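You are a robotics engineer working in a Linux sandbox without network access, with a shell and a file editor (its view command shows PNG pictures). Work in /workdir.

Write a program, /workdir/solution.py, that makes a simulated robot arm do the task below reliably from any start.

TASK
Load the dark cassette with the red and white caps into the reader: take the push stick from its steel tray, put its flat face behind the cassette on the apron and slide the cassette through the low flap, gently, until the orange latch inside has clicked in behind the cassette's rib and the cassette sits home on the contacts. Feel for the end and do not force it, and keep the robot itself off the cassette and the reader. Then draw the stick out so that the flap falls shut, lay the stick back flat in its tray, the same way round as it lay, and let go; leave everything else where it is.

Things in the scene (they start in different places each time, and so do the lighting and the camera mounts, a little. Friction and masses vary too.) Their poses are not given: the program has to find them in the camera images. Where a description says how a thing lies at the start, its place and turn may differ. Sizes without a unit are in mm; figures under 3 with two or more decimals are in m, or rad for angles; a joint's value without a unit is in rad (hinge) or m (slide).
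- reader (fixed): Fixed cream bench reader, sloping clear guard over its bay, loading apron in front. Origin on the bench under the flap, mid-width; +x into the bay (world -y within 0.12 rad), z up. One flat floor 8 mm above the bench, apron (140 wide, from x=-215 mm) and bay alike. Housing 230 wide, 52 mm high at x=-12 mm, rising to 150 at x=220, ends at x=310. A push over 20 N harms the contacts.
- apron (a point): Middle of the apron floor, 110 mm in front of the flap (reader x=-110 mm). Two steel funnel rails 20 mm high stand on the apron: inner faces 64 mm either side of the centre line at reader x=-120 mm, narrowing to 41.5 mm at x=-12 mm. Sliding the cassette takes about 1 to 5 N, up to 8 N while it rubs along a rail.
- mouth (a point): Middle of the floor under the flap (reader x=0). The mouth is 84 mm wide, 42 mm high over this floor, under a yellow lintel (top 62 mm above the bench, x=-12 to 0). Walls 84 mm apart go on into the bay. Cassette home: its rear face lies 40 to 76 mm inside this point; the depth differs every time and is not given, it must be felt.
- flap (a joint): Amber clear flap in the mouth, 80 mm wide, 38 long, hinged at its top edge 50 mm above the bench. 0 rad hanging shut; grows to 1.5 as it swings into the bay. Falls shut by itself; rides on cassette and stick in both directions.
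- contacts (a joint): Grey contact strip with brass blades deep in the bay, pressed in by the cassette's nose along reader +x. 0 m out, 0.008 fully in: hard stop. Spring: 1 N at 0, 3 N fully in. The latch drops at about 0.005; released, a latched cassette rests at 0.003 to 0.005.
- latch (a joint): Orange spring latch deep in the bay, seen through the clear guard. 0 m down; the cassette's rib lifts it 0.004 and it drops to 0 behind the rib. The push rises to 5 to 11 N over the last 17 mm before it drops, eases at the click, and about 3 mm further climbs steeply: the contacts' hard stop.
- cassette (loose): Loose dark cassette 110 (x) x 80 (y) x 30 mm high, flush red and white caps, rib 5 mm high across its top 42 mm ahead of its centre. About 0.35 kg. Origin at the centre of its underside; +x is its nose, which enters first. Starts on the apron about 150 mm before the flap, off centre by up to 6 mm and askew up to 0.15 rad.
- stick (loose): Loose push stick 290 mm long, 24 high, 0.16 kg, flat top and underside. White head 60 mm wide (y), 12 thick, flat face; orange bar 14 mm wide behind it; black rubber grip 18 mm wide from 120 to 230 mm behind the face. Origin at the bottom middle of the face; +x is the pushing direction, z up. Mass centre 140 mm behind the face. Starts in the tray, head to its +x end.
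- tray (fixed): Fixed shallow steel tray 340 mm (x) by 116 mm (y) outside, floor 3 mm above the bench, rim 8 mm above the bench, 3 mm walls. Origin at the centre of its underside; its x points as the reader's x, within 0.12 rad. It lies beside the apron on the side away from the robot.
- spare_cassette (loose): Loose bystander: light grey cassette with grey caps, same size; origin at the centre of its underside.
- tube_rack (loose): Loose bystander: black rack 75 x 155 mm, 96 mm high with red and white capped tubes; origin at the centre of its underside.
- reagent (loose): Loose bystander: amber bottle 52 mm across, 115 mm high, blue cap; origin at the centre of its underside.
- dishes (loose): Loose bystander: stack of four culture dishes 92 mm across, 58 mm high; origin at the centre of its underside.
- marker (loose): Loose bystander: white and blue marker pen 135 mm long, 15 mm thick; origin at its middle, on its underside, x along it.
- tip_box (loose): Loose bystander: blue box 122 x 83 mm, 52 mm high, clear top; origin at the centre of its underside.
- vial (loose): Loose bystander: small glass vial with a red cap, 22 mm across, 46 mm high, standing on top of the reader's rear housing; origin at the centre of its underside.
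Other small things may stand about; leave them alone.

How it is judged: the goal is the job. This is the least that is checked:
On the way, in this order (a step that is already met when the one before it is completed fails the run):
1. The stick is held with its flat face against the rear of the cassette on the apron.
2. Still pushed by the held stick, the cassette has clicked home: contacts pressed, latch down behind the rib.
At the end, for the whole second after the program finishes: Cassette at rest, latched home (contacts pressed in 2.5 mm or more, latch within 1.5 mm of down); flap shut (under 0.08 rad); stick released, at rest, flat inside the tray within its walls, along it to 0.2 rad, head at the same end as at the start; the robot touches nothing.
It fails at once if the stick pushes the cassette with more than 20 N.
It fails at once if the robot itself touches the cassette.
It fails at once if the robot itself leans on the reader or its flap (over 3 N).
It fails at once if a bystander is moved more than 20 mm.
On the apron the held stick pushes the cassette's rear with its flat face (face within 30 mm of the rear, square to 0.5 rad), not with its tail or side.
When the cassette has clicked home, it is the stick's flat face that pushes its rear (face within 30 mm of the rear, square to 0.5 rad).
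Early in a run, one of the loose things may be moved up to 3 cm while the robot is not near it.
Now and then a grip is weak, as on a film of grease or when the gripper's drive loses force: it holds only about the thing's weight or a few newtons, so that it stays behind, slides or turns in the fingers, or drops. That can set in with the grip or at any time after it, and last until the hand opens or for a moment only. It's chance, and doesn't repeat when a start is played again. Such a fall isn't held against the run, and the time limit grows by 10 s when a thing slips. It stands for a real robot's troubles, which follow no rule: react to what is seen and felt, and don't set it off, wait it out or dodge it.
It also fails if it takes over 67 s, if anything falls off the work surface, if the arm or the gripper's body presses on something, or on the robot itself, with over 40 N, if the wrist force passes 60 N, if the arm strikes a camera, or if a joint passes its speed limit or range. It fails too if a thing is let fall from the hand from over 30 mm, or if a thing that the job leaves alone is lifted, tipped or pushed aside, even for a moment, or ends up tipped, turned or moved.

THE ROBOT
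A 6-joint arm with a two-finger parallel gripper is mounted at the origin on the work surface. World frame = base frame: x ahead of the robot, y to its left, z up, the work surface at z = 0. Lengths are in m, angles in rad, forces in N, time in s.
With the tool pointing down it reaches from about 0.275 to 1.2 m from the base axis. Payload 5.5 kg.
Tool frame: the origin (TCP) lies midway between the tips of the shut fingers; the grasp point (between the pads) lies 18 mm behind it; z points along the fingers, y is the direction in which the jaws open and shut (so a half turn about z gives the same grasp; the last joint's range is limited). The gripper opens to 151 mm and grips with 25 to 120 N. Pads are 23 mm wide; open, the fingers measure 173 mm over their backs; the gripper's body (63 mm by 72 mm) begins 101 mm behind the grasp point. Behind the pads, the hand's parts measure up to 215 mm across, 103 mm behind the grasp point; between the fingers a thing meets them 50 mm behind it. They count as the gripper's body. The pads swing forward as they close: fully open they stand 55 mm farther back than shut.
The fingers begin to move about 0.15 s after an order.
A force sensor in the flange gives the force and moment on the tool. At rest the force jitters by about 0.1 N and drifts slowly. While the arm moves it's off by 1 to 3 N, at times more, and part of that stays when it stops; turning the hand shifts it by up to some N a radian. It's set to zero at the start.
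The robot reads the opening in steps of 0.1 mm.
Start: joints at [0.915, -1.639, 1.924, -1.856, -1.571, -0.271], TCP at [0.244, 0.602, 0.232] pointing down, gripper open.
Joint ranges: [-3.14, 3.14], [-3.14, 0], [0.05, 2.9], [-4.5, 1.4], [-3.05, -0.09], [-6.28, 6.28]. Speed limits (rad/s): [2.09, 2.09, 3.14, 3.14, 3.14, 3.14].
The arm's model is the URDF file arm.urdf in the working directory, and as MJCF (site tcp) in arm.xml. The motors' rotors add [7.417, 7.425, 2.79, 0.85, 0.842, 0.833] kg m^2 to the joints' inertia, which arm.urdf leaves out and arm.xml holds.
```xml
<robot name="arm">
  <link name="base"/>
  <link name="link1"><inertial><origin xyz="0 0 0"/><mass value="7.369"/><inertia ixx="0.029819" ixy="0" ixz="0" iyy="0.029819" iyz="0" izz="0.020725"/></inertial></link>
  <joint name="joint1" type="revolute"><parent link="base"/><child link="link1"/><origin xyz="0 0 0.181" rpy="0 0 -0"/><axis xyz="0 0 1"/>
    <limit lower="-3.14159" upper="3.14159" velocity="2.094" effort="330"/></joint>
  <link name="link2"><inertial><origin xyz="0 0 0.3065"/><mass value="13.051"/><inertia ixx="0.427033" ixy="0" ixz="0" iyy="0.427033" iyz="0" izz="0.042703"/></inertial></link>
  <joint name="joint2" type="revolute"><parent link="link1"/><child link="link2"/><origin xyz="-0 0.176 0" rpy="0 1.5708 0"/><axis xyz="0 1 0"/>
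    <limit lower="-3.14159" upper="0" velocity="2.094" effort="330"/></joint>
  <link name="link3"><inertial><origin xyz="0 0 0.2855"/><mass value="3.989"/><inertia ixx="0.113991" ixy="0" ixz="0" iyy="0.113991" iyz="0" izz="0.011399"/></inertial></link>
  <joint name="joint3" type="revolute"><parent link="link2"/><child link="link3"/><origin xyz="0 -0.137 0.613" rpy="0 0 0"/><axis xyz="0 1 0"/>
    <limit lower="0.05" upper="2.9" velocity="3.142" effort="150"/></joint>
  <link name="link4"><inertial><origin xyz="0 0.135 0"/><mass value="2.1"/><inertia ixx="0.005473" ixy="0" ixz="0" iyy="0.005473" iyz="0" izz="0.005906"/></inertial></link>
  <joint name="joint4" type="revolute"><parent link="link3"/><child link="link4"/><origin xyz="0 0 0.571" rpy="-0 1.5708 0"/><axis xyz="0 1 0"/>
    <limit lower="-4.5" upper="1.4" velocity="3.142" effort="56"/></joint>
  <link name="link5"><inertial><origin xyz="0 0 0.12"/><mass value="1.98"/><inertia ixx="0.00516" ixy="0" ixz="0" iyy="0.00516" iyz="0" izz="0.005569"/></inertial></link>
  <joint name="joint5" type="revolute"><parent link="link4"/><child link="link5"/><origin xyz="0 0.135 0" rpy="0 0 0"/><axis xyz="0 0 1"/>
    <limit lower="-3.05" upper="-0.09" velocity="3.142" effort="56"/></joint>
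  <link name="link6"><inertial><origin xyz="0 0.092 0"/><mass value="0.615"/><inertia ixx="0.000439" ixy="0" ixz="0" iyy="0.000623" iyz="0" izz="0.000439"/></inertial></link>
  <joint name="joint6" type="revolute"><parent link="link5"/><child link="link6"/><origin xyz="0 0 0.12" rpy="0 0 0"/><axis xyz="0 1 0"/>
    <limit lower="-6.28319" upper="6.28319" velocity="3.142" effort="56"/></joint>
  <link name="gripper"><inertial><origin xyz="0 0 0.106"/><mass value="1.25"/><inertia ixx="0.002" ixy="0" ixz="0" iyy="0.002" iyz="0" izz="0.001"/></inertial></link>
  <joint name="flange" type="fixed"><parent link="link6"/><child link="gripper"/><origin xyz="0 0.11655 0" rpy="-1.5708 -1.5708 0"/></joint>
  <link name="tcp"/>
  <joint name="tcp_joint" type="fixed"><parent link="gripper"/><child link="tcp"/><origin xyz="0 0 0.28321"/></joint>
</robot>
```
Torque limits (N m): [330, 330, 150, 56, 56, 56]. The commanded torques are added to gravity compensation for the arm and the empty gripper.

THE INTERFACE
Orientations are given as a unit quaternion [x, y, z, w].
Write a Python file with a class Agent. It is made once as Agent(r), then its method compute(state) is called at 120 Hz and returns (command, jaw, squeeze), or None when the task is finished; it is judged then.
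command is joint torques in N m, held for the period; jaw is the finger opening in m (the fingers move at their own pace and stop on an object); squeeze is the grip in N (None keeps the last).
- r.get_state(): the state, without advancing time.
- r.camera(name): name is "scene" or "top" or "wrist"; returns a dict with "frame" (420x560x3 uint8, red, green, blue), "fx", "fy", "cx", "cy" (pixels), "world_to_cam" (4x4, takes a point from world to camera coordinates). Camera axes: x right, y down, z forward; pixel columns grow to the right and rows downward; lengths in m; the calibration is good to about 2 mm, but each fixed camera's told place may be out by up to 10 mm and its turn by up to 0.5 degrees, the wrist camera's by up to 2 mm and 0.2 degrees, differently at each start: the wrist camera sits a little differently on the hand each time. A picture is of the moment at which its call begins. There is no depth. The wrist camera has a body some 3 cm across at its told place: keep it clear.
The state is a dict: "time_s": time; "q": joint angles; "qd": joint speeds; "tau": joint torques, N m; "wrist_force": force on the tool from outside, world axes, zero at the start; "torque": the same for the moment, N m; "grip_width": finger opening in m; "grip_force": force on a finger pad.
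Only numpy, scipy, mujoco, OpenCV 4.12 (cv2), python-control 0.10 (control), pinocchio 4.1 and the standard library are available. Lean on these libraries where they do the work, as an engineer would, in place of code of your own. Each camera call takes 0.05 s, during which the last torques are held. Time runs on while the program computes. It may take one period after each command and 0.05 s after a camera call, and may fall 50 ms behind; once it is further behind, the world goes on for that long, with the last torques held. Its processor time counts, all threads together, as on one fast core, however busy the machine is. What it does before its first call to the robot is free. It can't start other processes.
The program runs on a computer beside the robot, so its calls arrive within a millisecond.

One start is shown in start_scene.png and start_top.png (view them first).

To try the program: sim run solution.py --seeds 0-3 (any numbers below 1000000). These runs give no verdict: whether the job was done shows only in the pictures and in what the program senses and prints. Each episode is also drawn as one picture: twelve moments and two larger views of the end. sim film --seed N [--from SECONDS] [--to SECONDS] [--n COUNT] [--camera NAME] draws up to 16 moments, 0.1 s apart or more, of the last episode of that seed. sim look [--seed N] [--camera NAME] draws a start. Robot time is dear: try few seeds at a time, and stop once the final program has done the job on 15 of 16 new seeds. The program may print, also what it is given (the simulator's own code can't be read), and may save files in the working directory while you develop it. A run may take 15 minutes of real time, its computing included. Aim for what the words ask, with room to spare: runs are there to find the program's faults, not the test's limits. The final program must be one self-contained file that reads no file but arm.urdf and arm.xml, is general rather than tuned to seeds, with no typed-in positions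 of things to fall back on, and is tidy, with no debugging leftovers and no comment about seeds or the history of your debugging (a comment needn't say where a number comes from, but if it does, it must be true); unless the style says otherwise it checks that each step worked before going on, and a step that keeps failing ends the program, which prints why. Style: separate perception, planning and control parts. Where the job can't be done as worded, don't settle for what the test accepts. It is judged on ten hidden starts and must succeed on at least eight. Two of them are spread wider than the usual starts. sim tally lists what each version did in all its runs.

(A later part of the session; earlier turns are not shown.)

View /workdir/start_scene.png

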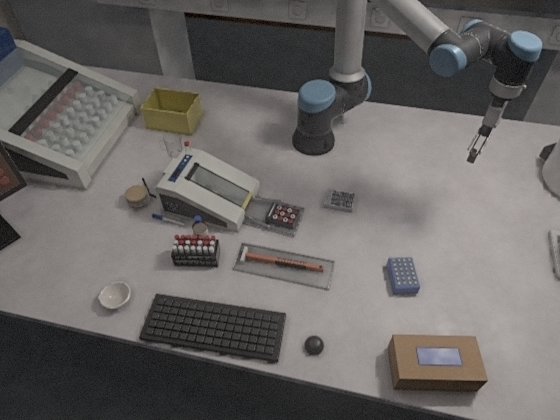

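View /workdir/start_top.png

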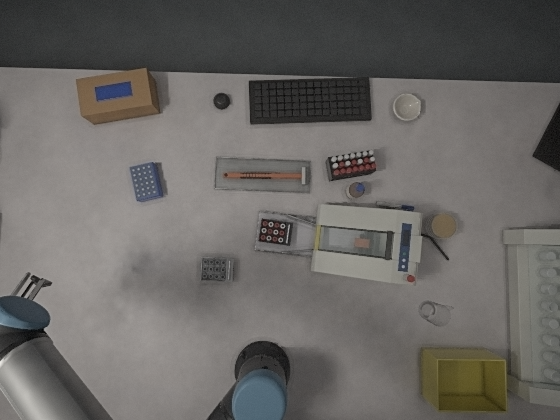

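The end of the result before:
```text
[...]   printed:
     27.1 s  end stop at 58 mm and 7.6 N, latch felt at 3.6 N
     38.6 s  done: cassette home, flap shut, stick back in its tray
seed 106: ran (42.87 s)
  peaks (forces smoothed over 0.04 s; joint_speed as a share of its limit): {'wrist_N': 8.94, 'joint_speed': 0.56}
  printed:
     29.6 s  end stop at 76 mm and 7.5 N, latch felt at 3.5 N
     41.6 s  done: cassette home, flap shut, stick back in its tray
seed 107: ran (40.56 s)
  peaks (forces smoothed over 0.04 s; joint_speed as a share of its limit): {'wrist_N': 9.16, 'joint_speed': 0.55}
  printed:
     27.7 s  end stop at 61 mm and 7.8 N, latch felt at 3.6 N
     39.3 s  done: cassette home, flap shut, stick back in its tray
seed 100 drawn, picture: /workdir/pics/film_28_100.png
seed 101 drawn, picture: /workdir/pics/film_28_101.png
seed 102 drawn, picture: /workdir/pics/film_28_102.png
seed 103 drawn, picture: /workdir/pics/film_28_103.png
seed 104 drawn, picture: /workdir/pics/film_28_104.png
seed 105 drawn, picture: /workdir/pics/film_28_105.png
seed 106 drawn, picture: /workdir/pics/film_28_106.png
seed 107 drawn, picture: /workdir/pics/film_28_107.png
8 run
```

```bash
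cd /workdir; sim run solution.py --seeds 108-115; python3 - <<'E'
import cv2,glob,numpy as np
for name,rng in (('m',range(100,108)),('z',range(108,116))):
    T=[]
    for s in rng:
        a=cv2.imread(glob.glob(f'pics/film_*_{s}.png')[0]); first=cv2.resize(a[50:200,50:290],(400,250)); last=cv2.resize(a[500:650,950:1190],(400,250))
        t=np.hstack([np.vstack([first,last]),cv2.resize(a[675:1000,0:450],(346,250)).repeat(1,0).tolist() and np.vstack([cv2.resize(a[675:1000,0:520],(400,250)),a[780:1030,680:1080]])]); cv2.putText(t,str(s),(5,20),0,.7,(0,255,255),2); T.append(t)
    cv2.imwrite(name+'.png',np.vstack([np.hstack(T[i:i+2]) for i in range(0,8,2)]))
E
```

View /workdir/m.png

View /workdir/z.png

```text
seed 108: ran (39.08 s)
  peaks (forces smoothed over 0.04 s; joint_speed as a share of its limit): {'wrist_N': 9.93, 'joint_speed': 0.6}
  printed:
     26.6 s  end stop at 53 mm and 7.7 N, latch felt at 3.6 N
     37.8 s  done: cassette home, flap shut, stick back in its tray
seed 109: ran (40.89 s)
  peaks (forces smoothed over 0.04 s; joint_speed as a share of its limit): {'wrist_N': 10.31, 'joint_speed': 0.58}
  printed:
     27.9 s  end stop at 65 mm and 7.8 N, latch felt at 3.6 N
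     39.6 s  done: cassette home, flap shut, stick back in its tray
seed 110: ran (46.05 s)
  peaks (forces smoothed over 0.04 s; joint_speed as a share of its limit): {'wrist_N': 10.19, 'joint_speed': 0.46}
  printed:
      8.0 s  the fingers have lost the stick's grip; starting afresh from where the stick lies
     33.4 s  end stop at 53 mm and 7.9 N, latch felt at 3.9 N
     44.8 s  done: cassette home, flap shut, stick back in its tray
seed 111: ran (42.15 s)
  peaks (forces smoothed over 0.04 s; joint_speed as a share of its limit): {'wrist_N': 9.59, 'joint_speed': 0.52}
  printed:
     29.0 s  end stop at 70 mm and 8.0 N, latch felt at 3.8 N
     40.9 s  done: cassette home, flap shut, stick back in its tray
seed 112: ran (38.51 s)
  peaks (forces smoothed over 0.04 s; joint_speed as a share of its limit): {'wrist_N': 10.85, 'joint_speed': 0.52}
  printed:
     26.2 s  end stop at 48 mm and 8.3 N, latch felt at 3.8 N
     37.2 s  done: cassette home, flap shut, stick back in its tray
seed 113: ran (40.62 s)
  peaks (forces smoothed over 0.04 s; joint_speed as a share of its limit): {'wrist_N': 10.9, 'joint_speed': 0.51}
  printed:
     27.8 s  end stop at 60 mm and 7.7 N, latch felt at 3.6 N
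     39.3 s  done: cassette home, flap shut, stick back in its tray
seed 114: ran (40.61 s)
  peaks (forces smoothed over 0.04 s; joint_speed as a share of its limit): {'wrist_N': 10.45, 'joint_speed': 0.42}
  printed:
     27.7 s  end stop at 65 mm and 8.0 N, latch felt at 3.8 N
     39.3 s  done: cassette home, flap shut, stick back in its tray
seed 115: ran (46.08 s)
  peaks (forces smoothed over 0.04 s; joint_speed as a share of its limit): {'wrist_N': 13.87, 'joint_speed': 0.39}
  printed:
     12.8 s  the stick has slipped in the fingers; starting afresh from where the stick lies
     33.9 s  end stop at 46 mm and 8.3 N, latch felt at 4.1 N
     44.8 s  done: cassette home, flap shut, stick back in its tray
seed 108 drawn, picture: /workdir/pics/film_36_108.png
seed 109 drawn, picture: /workdir/pics/film_36_109.png
seed 110 drawn, picture: /workdir/pics/film_36_110.png
seed 111 drawn, picture: /workdir/pics/film_36_111.png
seed 112 drawn, picture: /workdir/pics/film_36_112.png
seed 113 drawn, picture: /workdir/pics/film_36_113.png
seed 114 drawn, picture: /workdir/pics/film_36_114.png
seed 115 drawn, picture: /workdir/pics/film_36_115.png
8 run
```

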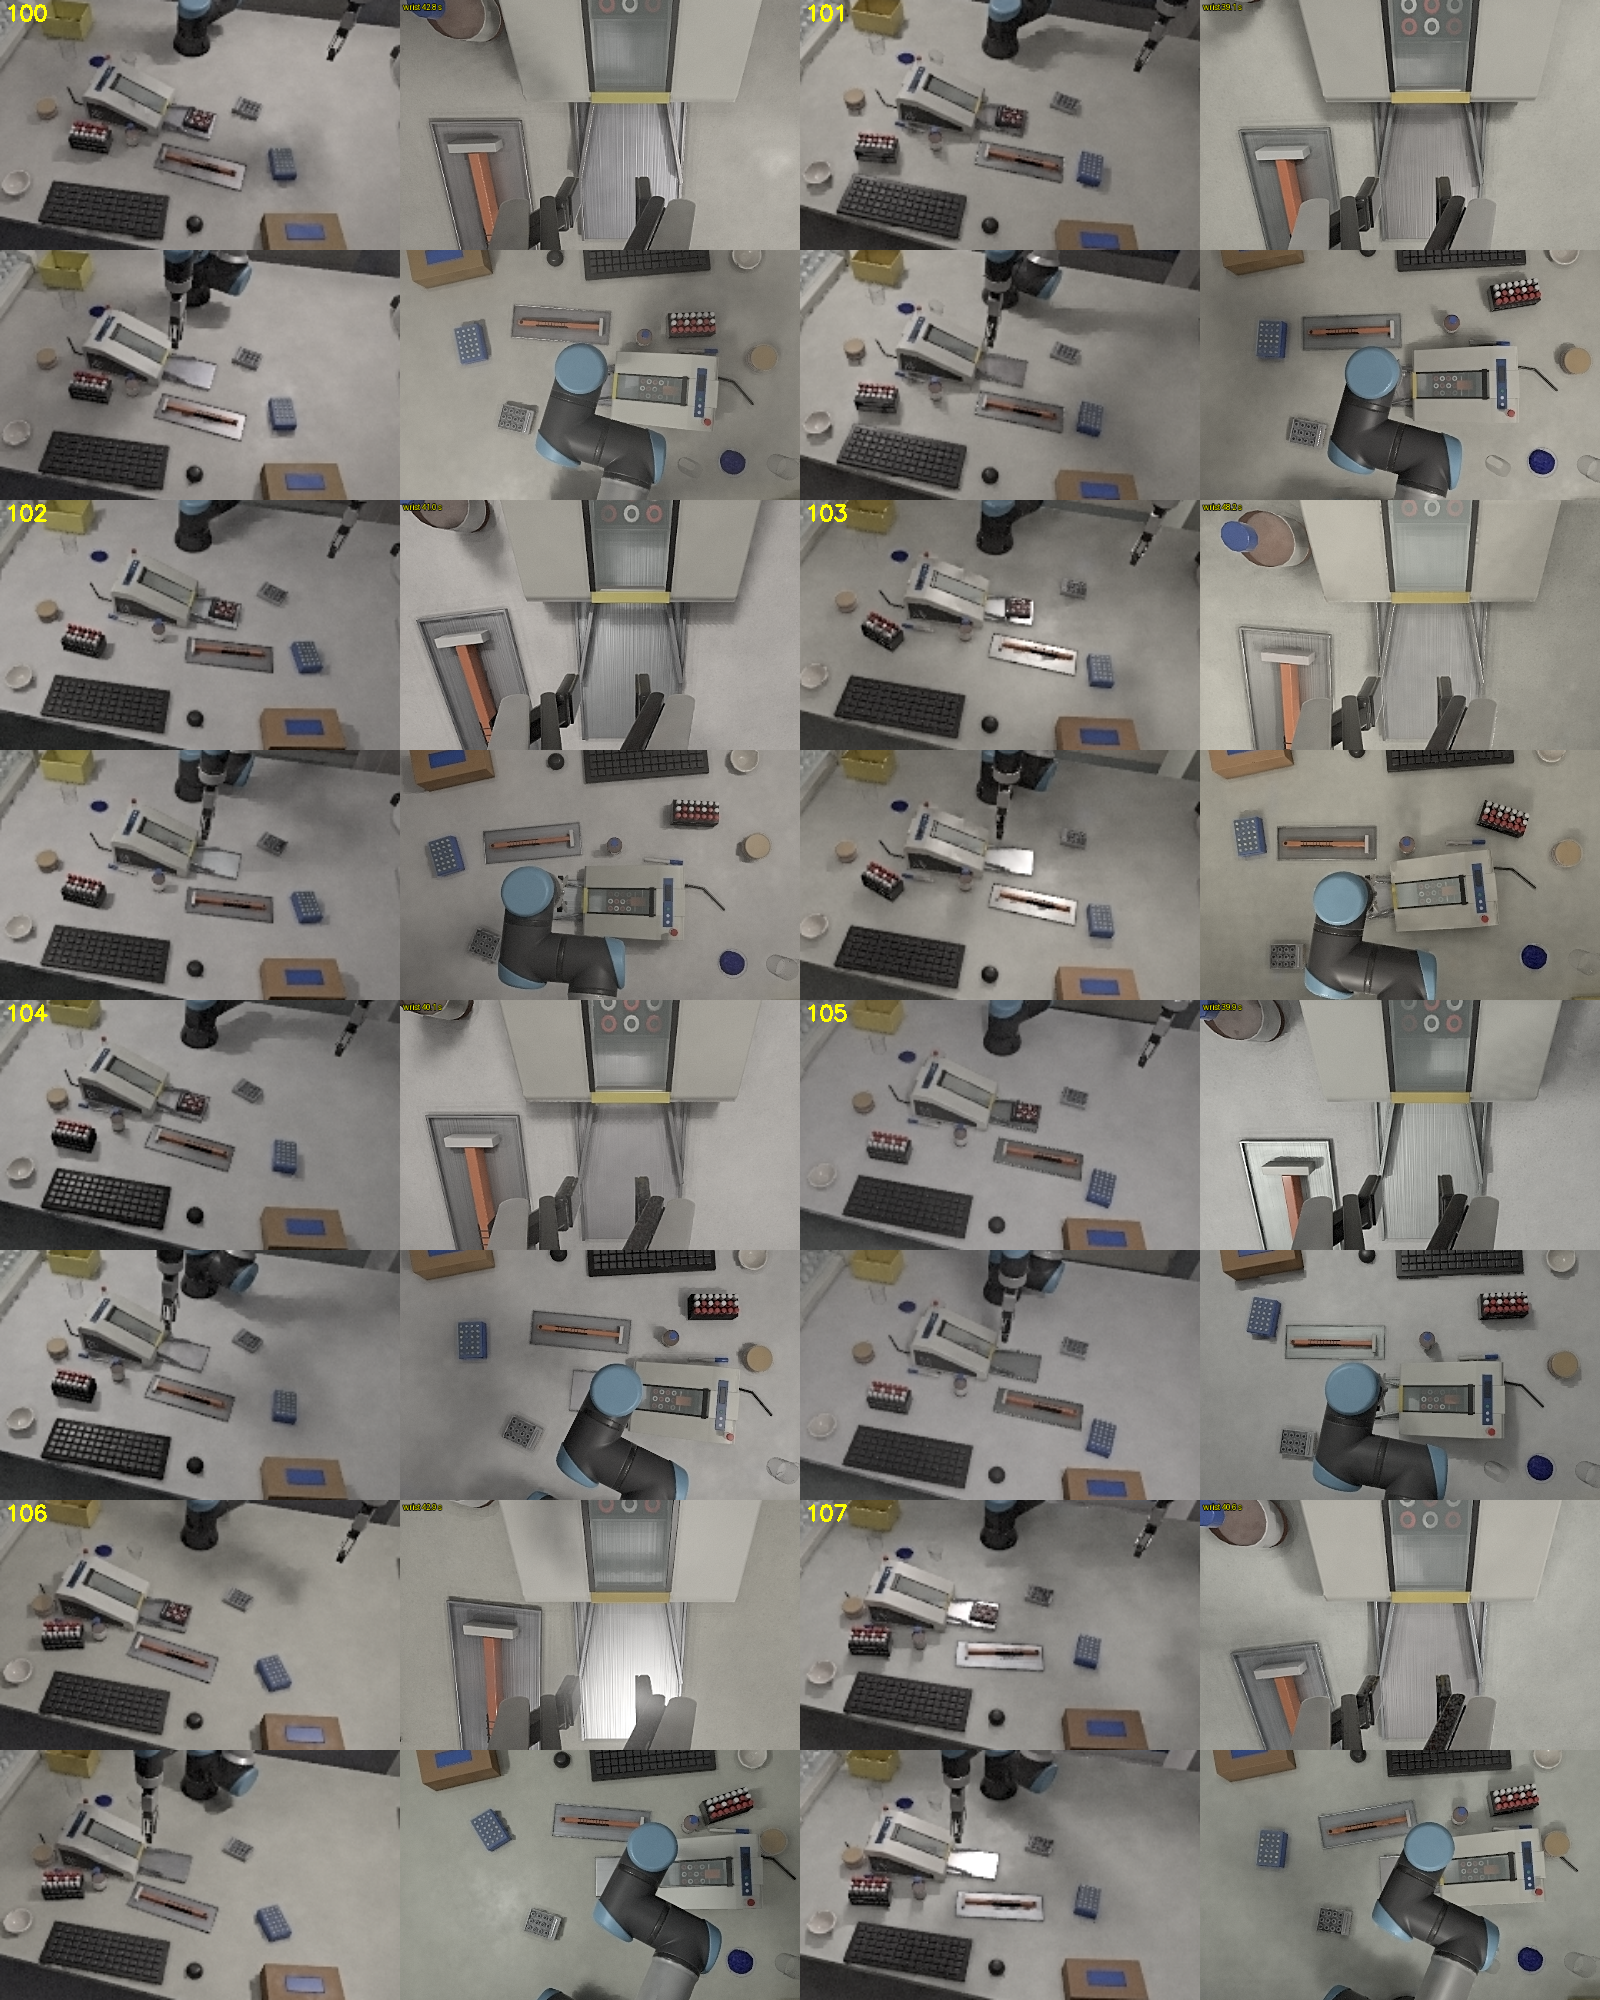

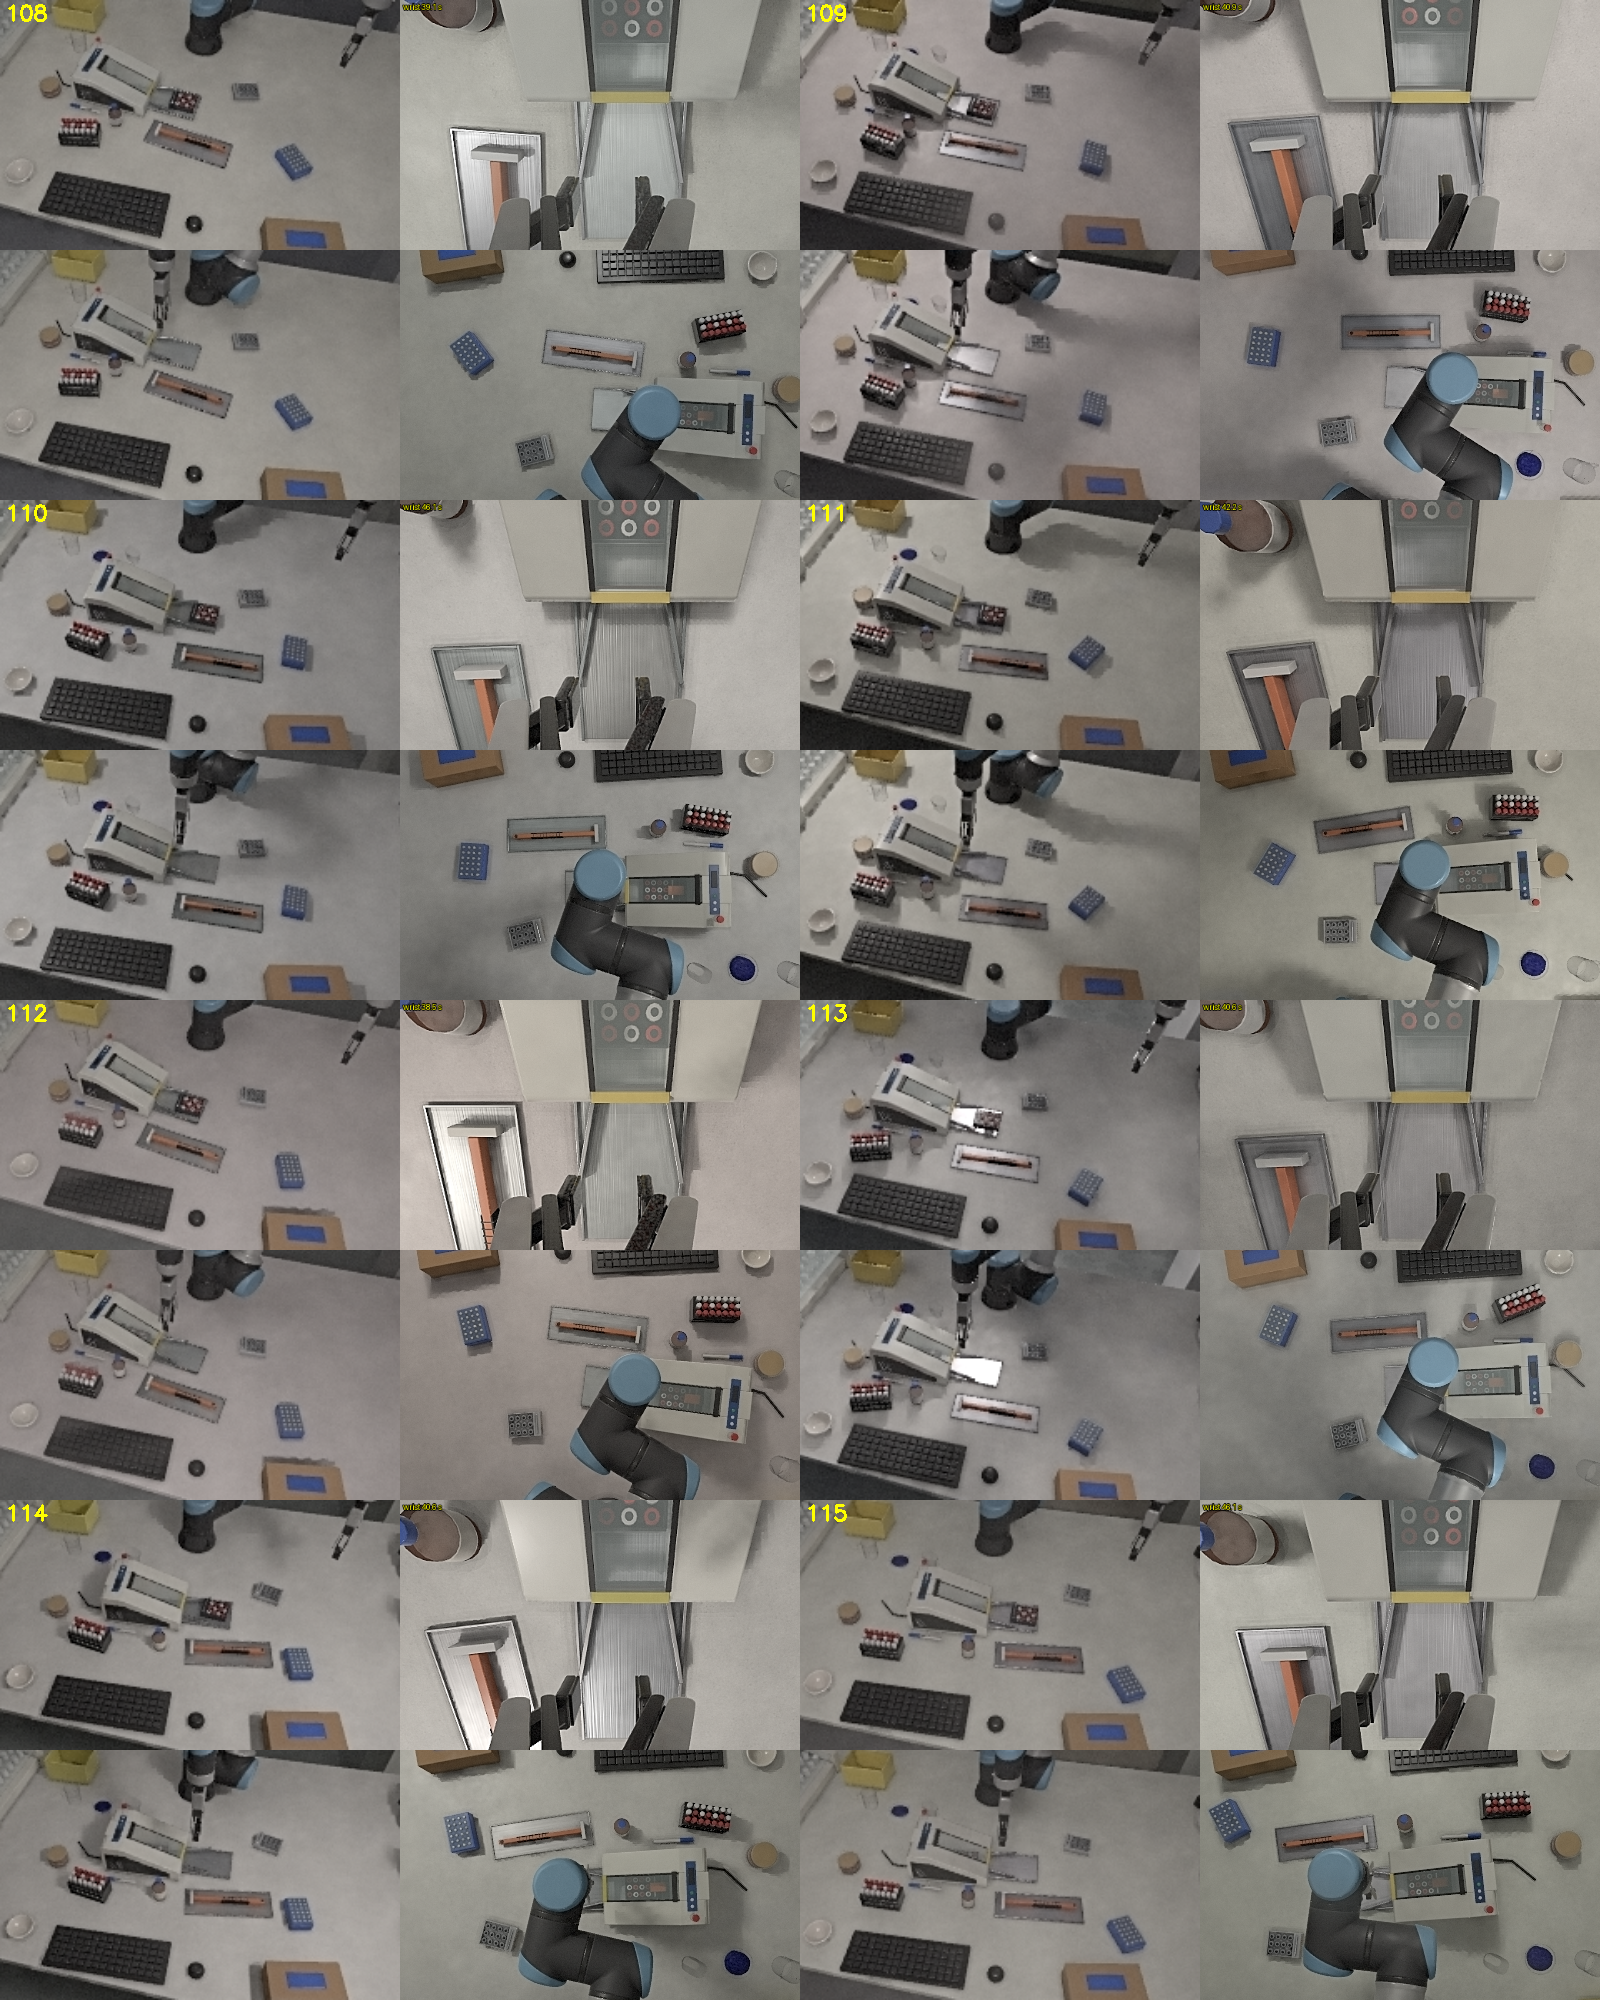

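```bash
cd /workdir; sim tally; sim film --seed 115 --from 10.5 --to 14.3 --n 8 --camera wrist; rm -rf logged.py probe0.py probe1.py m.png z.png dev __pycache__; md5sum solution.py; ls . ; ls -t pics | head -1; cp pics/$(ls -t pics | head -1) /tmp/last.png
```

View /tmp/last.png

```text
versions 1-1: 1 runs
version 2, probe1.py: 1 runs, on seeds 1; peak wrist force 2 N, highest fall 0 mm, largest shift of a thing to be left alone 0 mm
version 3, logged.py: 2 runs, on seeds 1-2; peak wrist force 60 N, highest fall 0 mm, largest shift of a thing to be left alone 0 mm
version 4, logged.py: 1 runs, on seeds 1; peak wrist force 11 N, highest fall 0 mm, largest shift of a thing to be left alone 0 mm
version 5, logged.py: 2 runs, on seeds 1-2; peak wrist force 40 N, highest fall 0 mm, largest shift of a thing to be left alone 0 mm
version 6, logged.py: 4 runs, on seeds 3-6; peak wrist force 11 N, highest fall 0 mm, largest shift of a thing to be left alone 0 mm
version 7, logged.py: 1 runs, on seeds 7; peak wrist force 19 N, highest fall 36 mm, largest shift of a thing to be left alone 0 mm
version 8, logged.py: 1 runs, on seeds 8; peak wrist force 23 N, highest fall 1 mm, largest shift of a thing to be left alone 0 mm
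version 9, logged.py: 4 runs, on seeds 20-23; peak wrist force 11 N, highest fall 0 mm, largest shift of a thing to be left alone 0 mm
version 10, logged.py: 1 runs, on seeds 24; peak wrist force 13 N, highest fall 0 mm, largest shift of a thing to be left alone 0 mm
version 11, logged.py: 1 runs, on seeds 7; peak wrist force 14 N, highest fall 31 mm, largest shift of a thing to be left alone 0 mm
version 12, logged.py: 1 runs, on seeds 24; peak wrist force 9 N, highest fall 4 mm, largest shift of a thing to be left alone 0 mm
version 13, solution.py as it stands: 16 runs, on seeds 100-115; peak wrist force 14 N, highest fall 0 mm, largest shift of a thing to be left alone 0 mm
picture: /workdir/pics/part_2_115.png
0d8267641af851cf3aafcdd7ea45c3b7  solution.py
arm.urdf
arm.xml
pics
solution.py
start_scene.png
start_top.png
part_2_115.png
```

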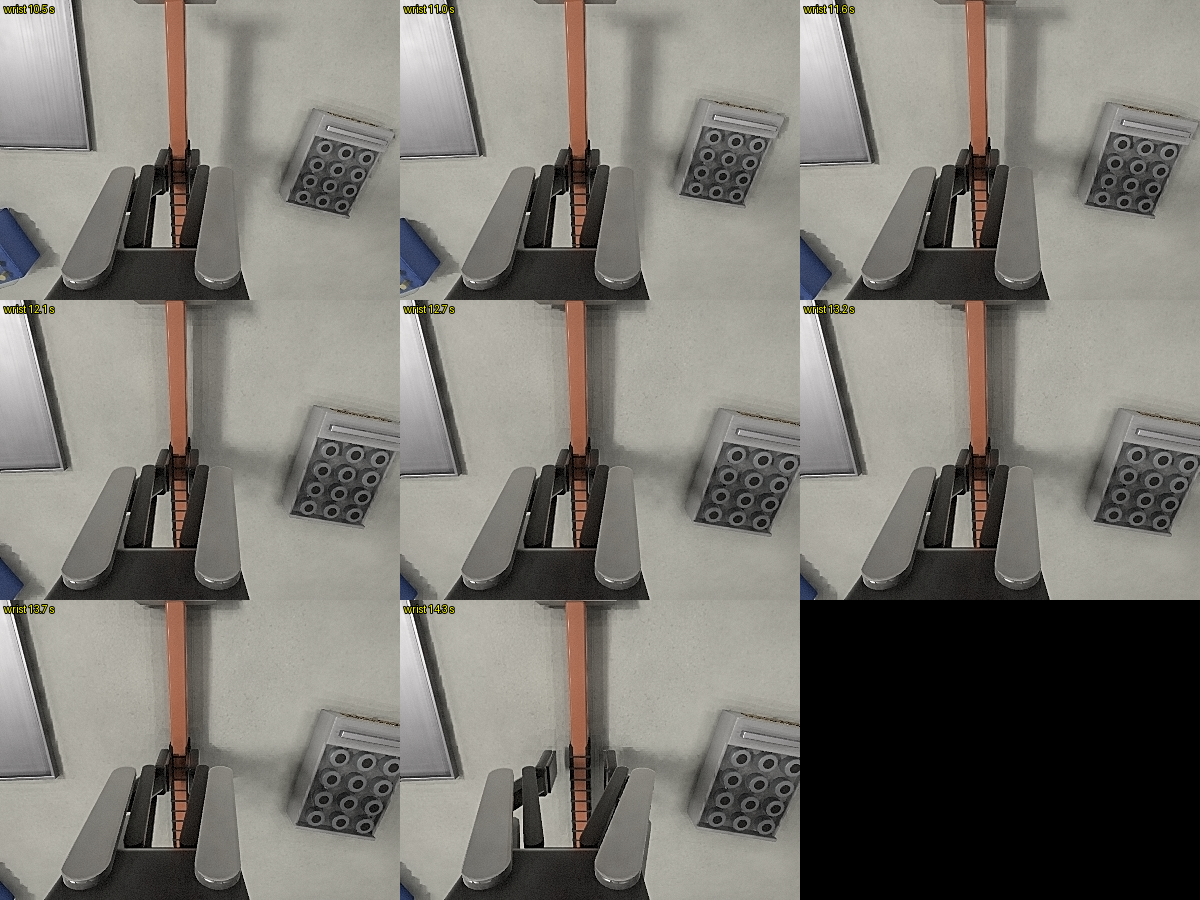

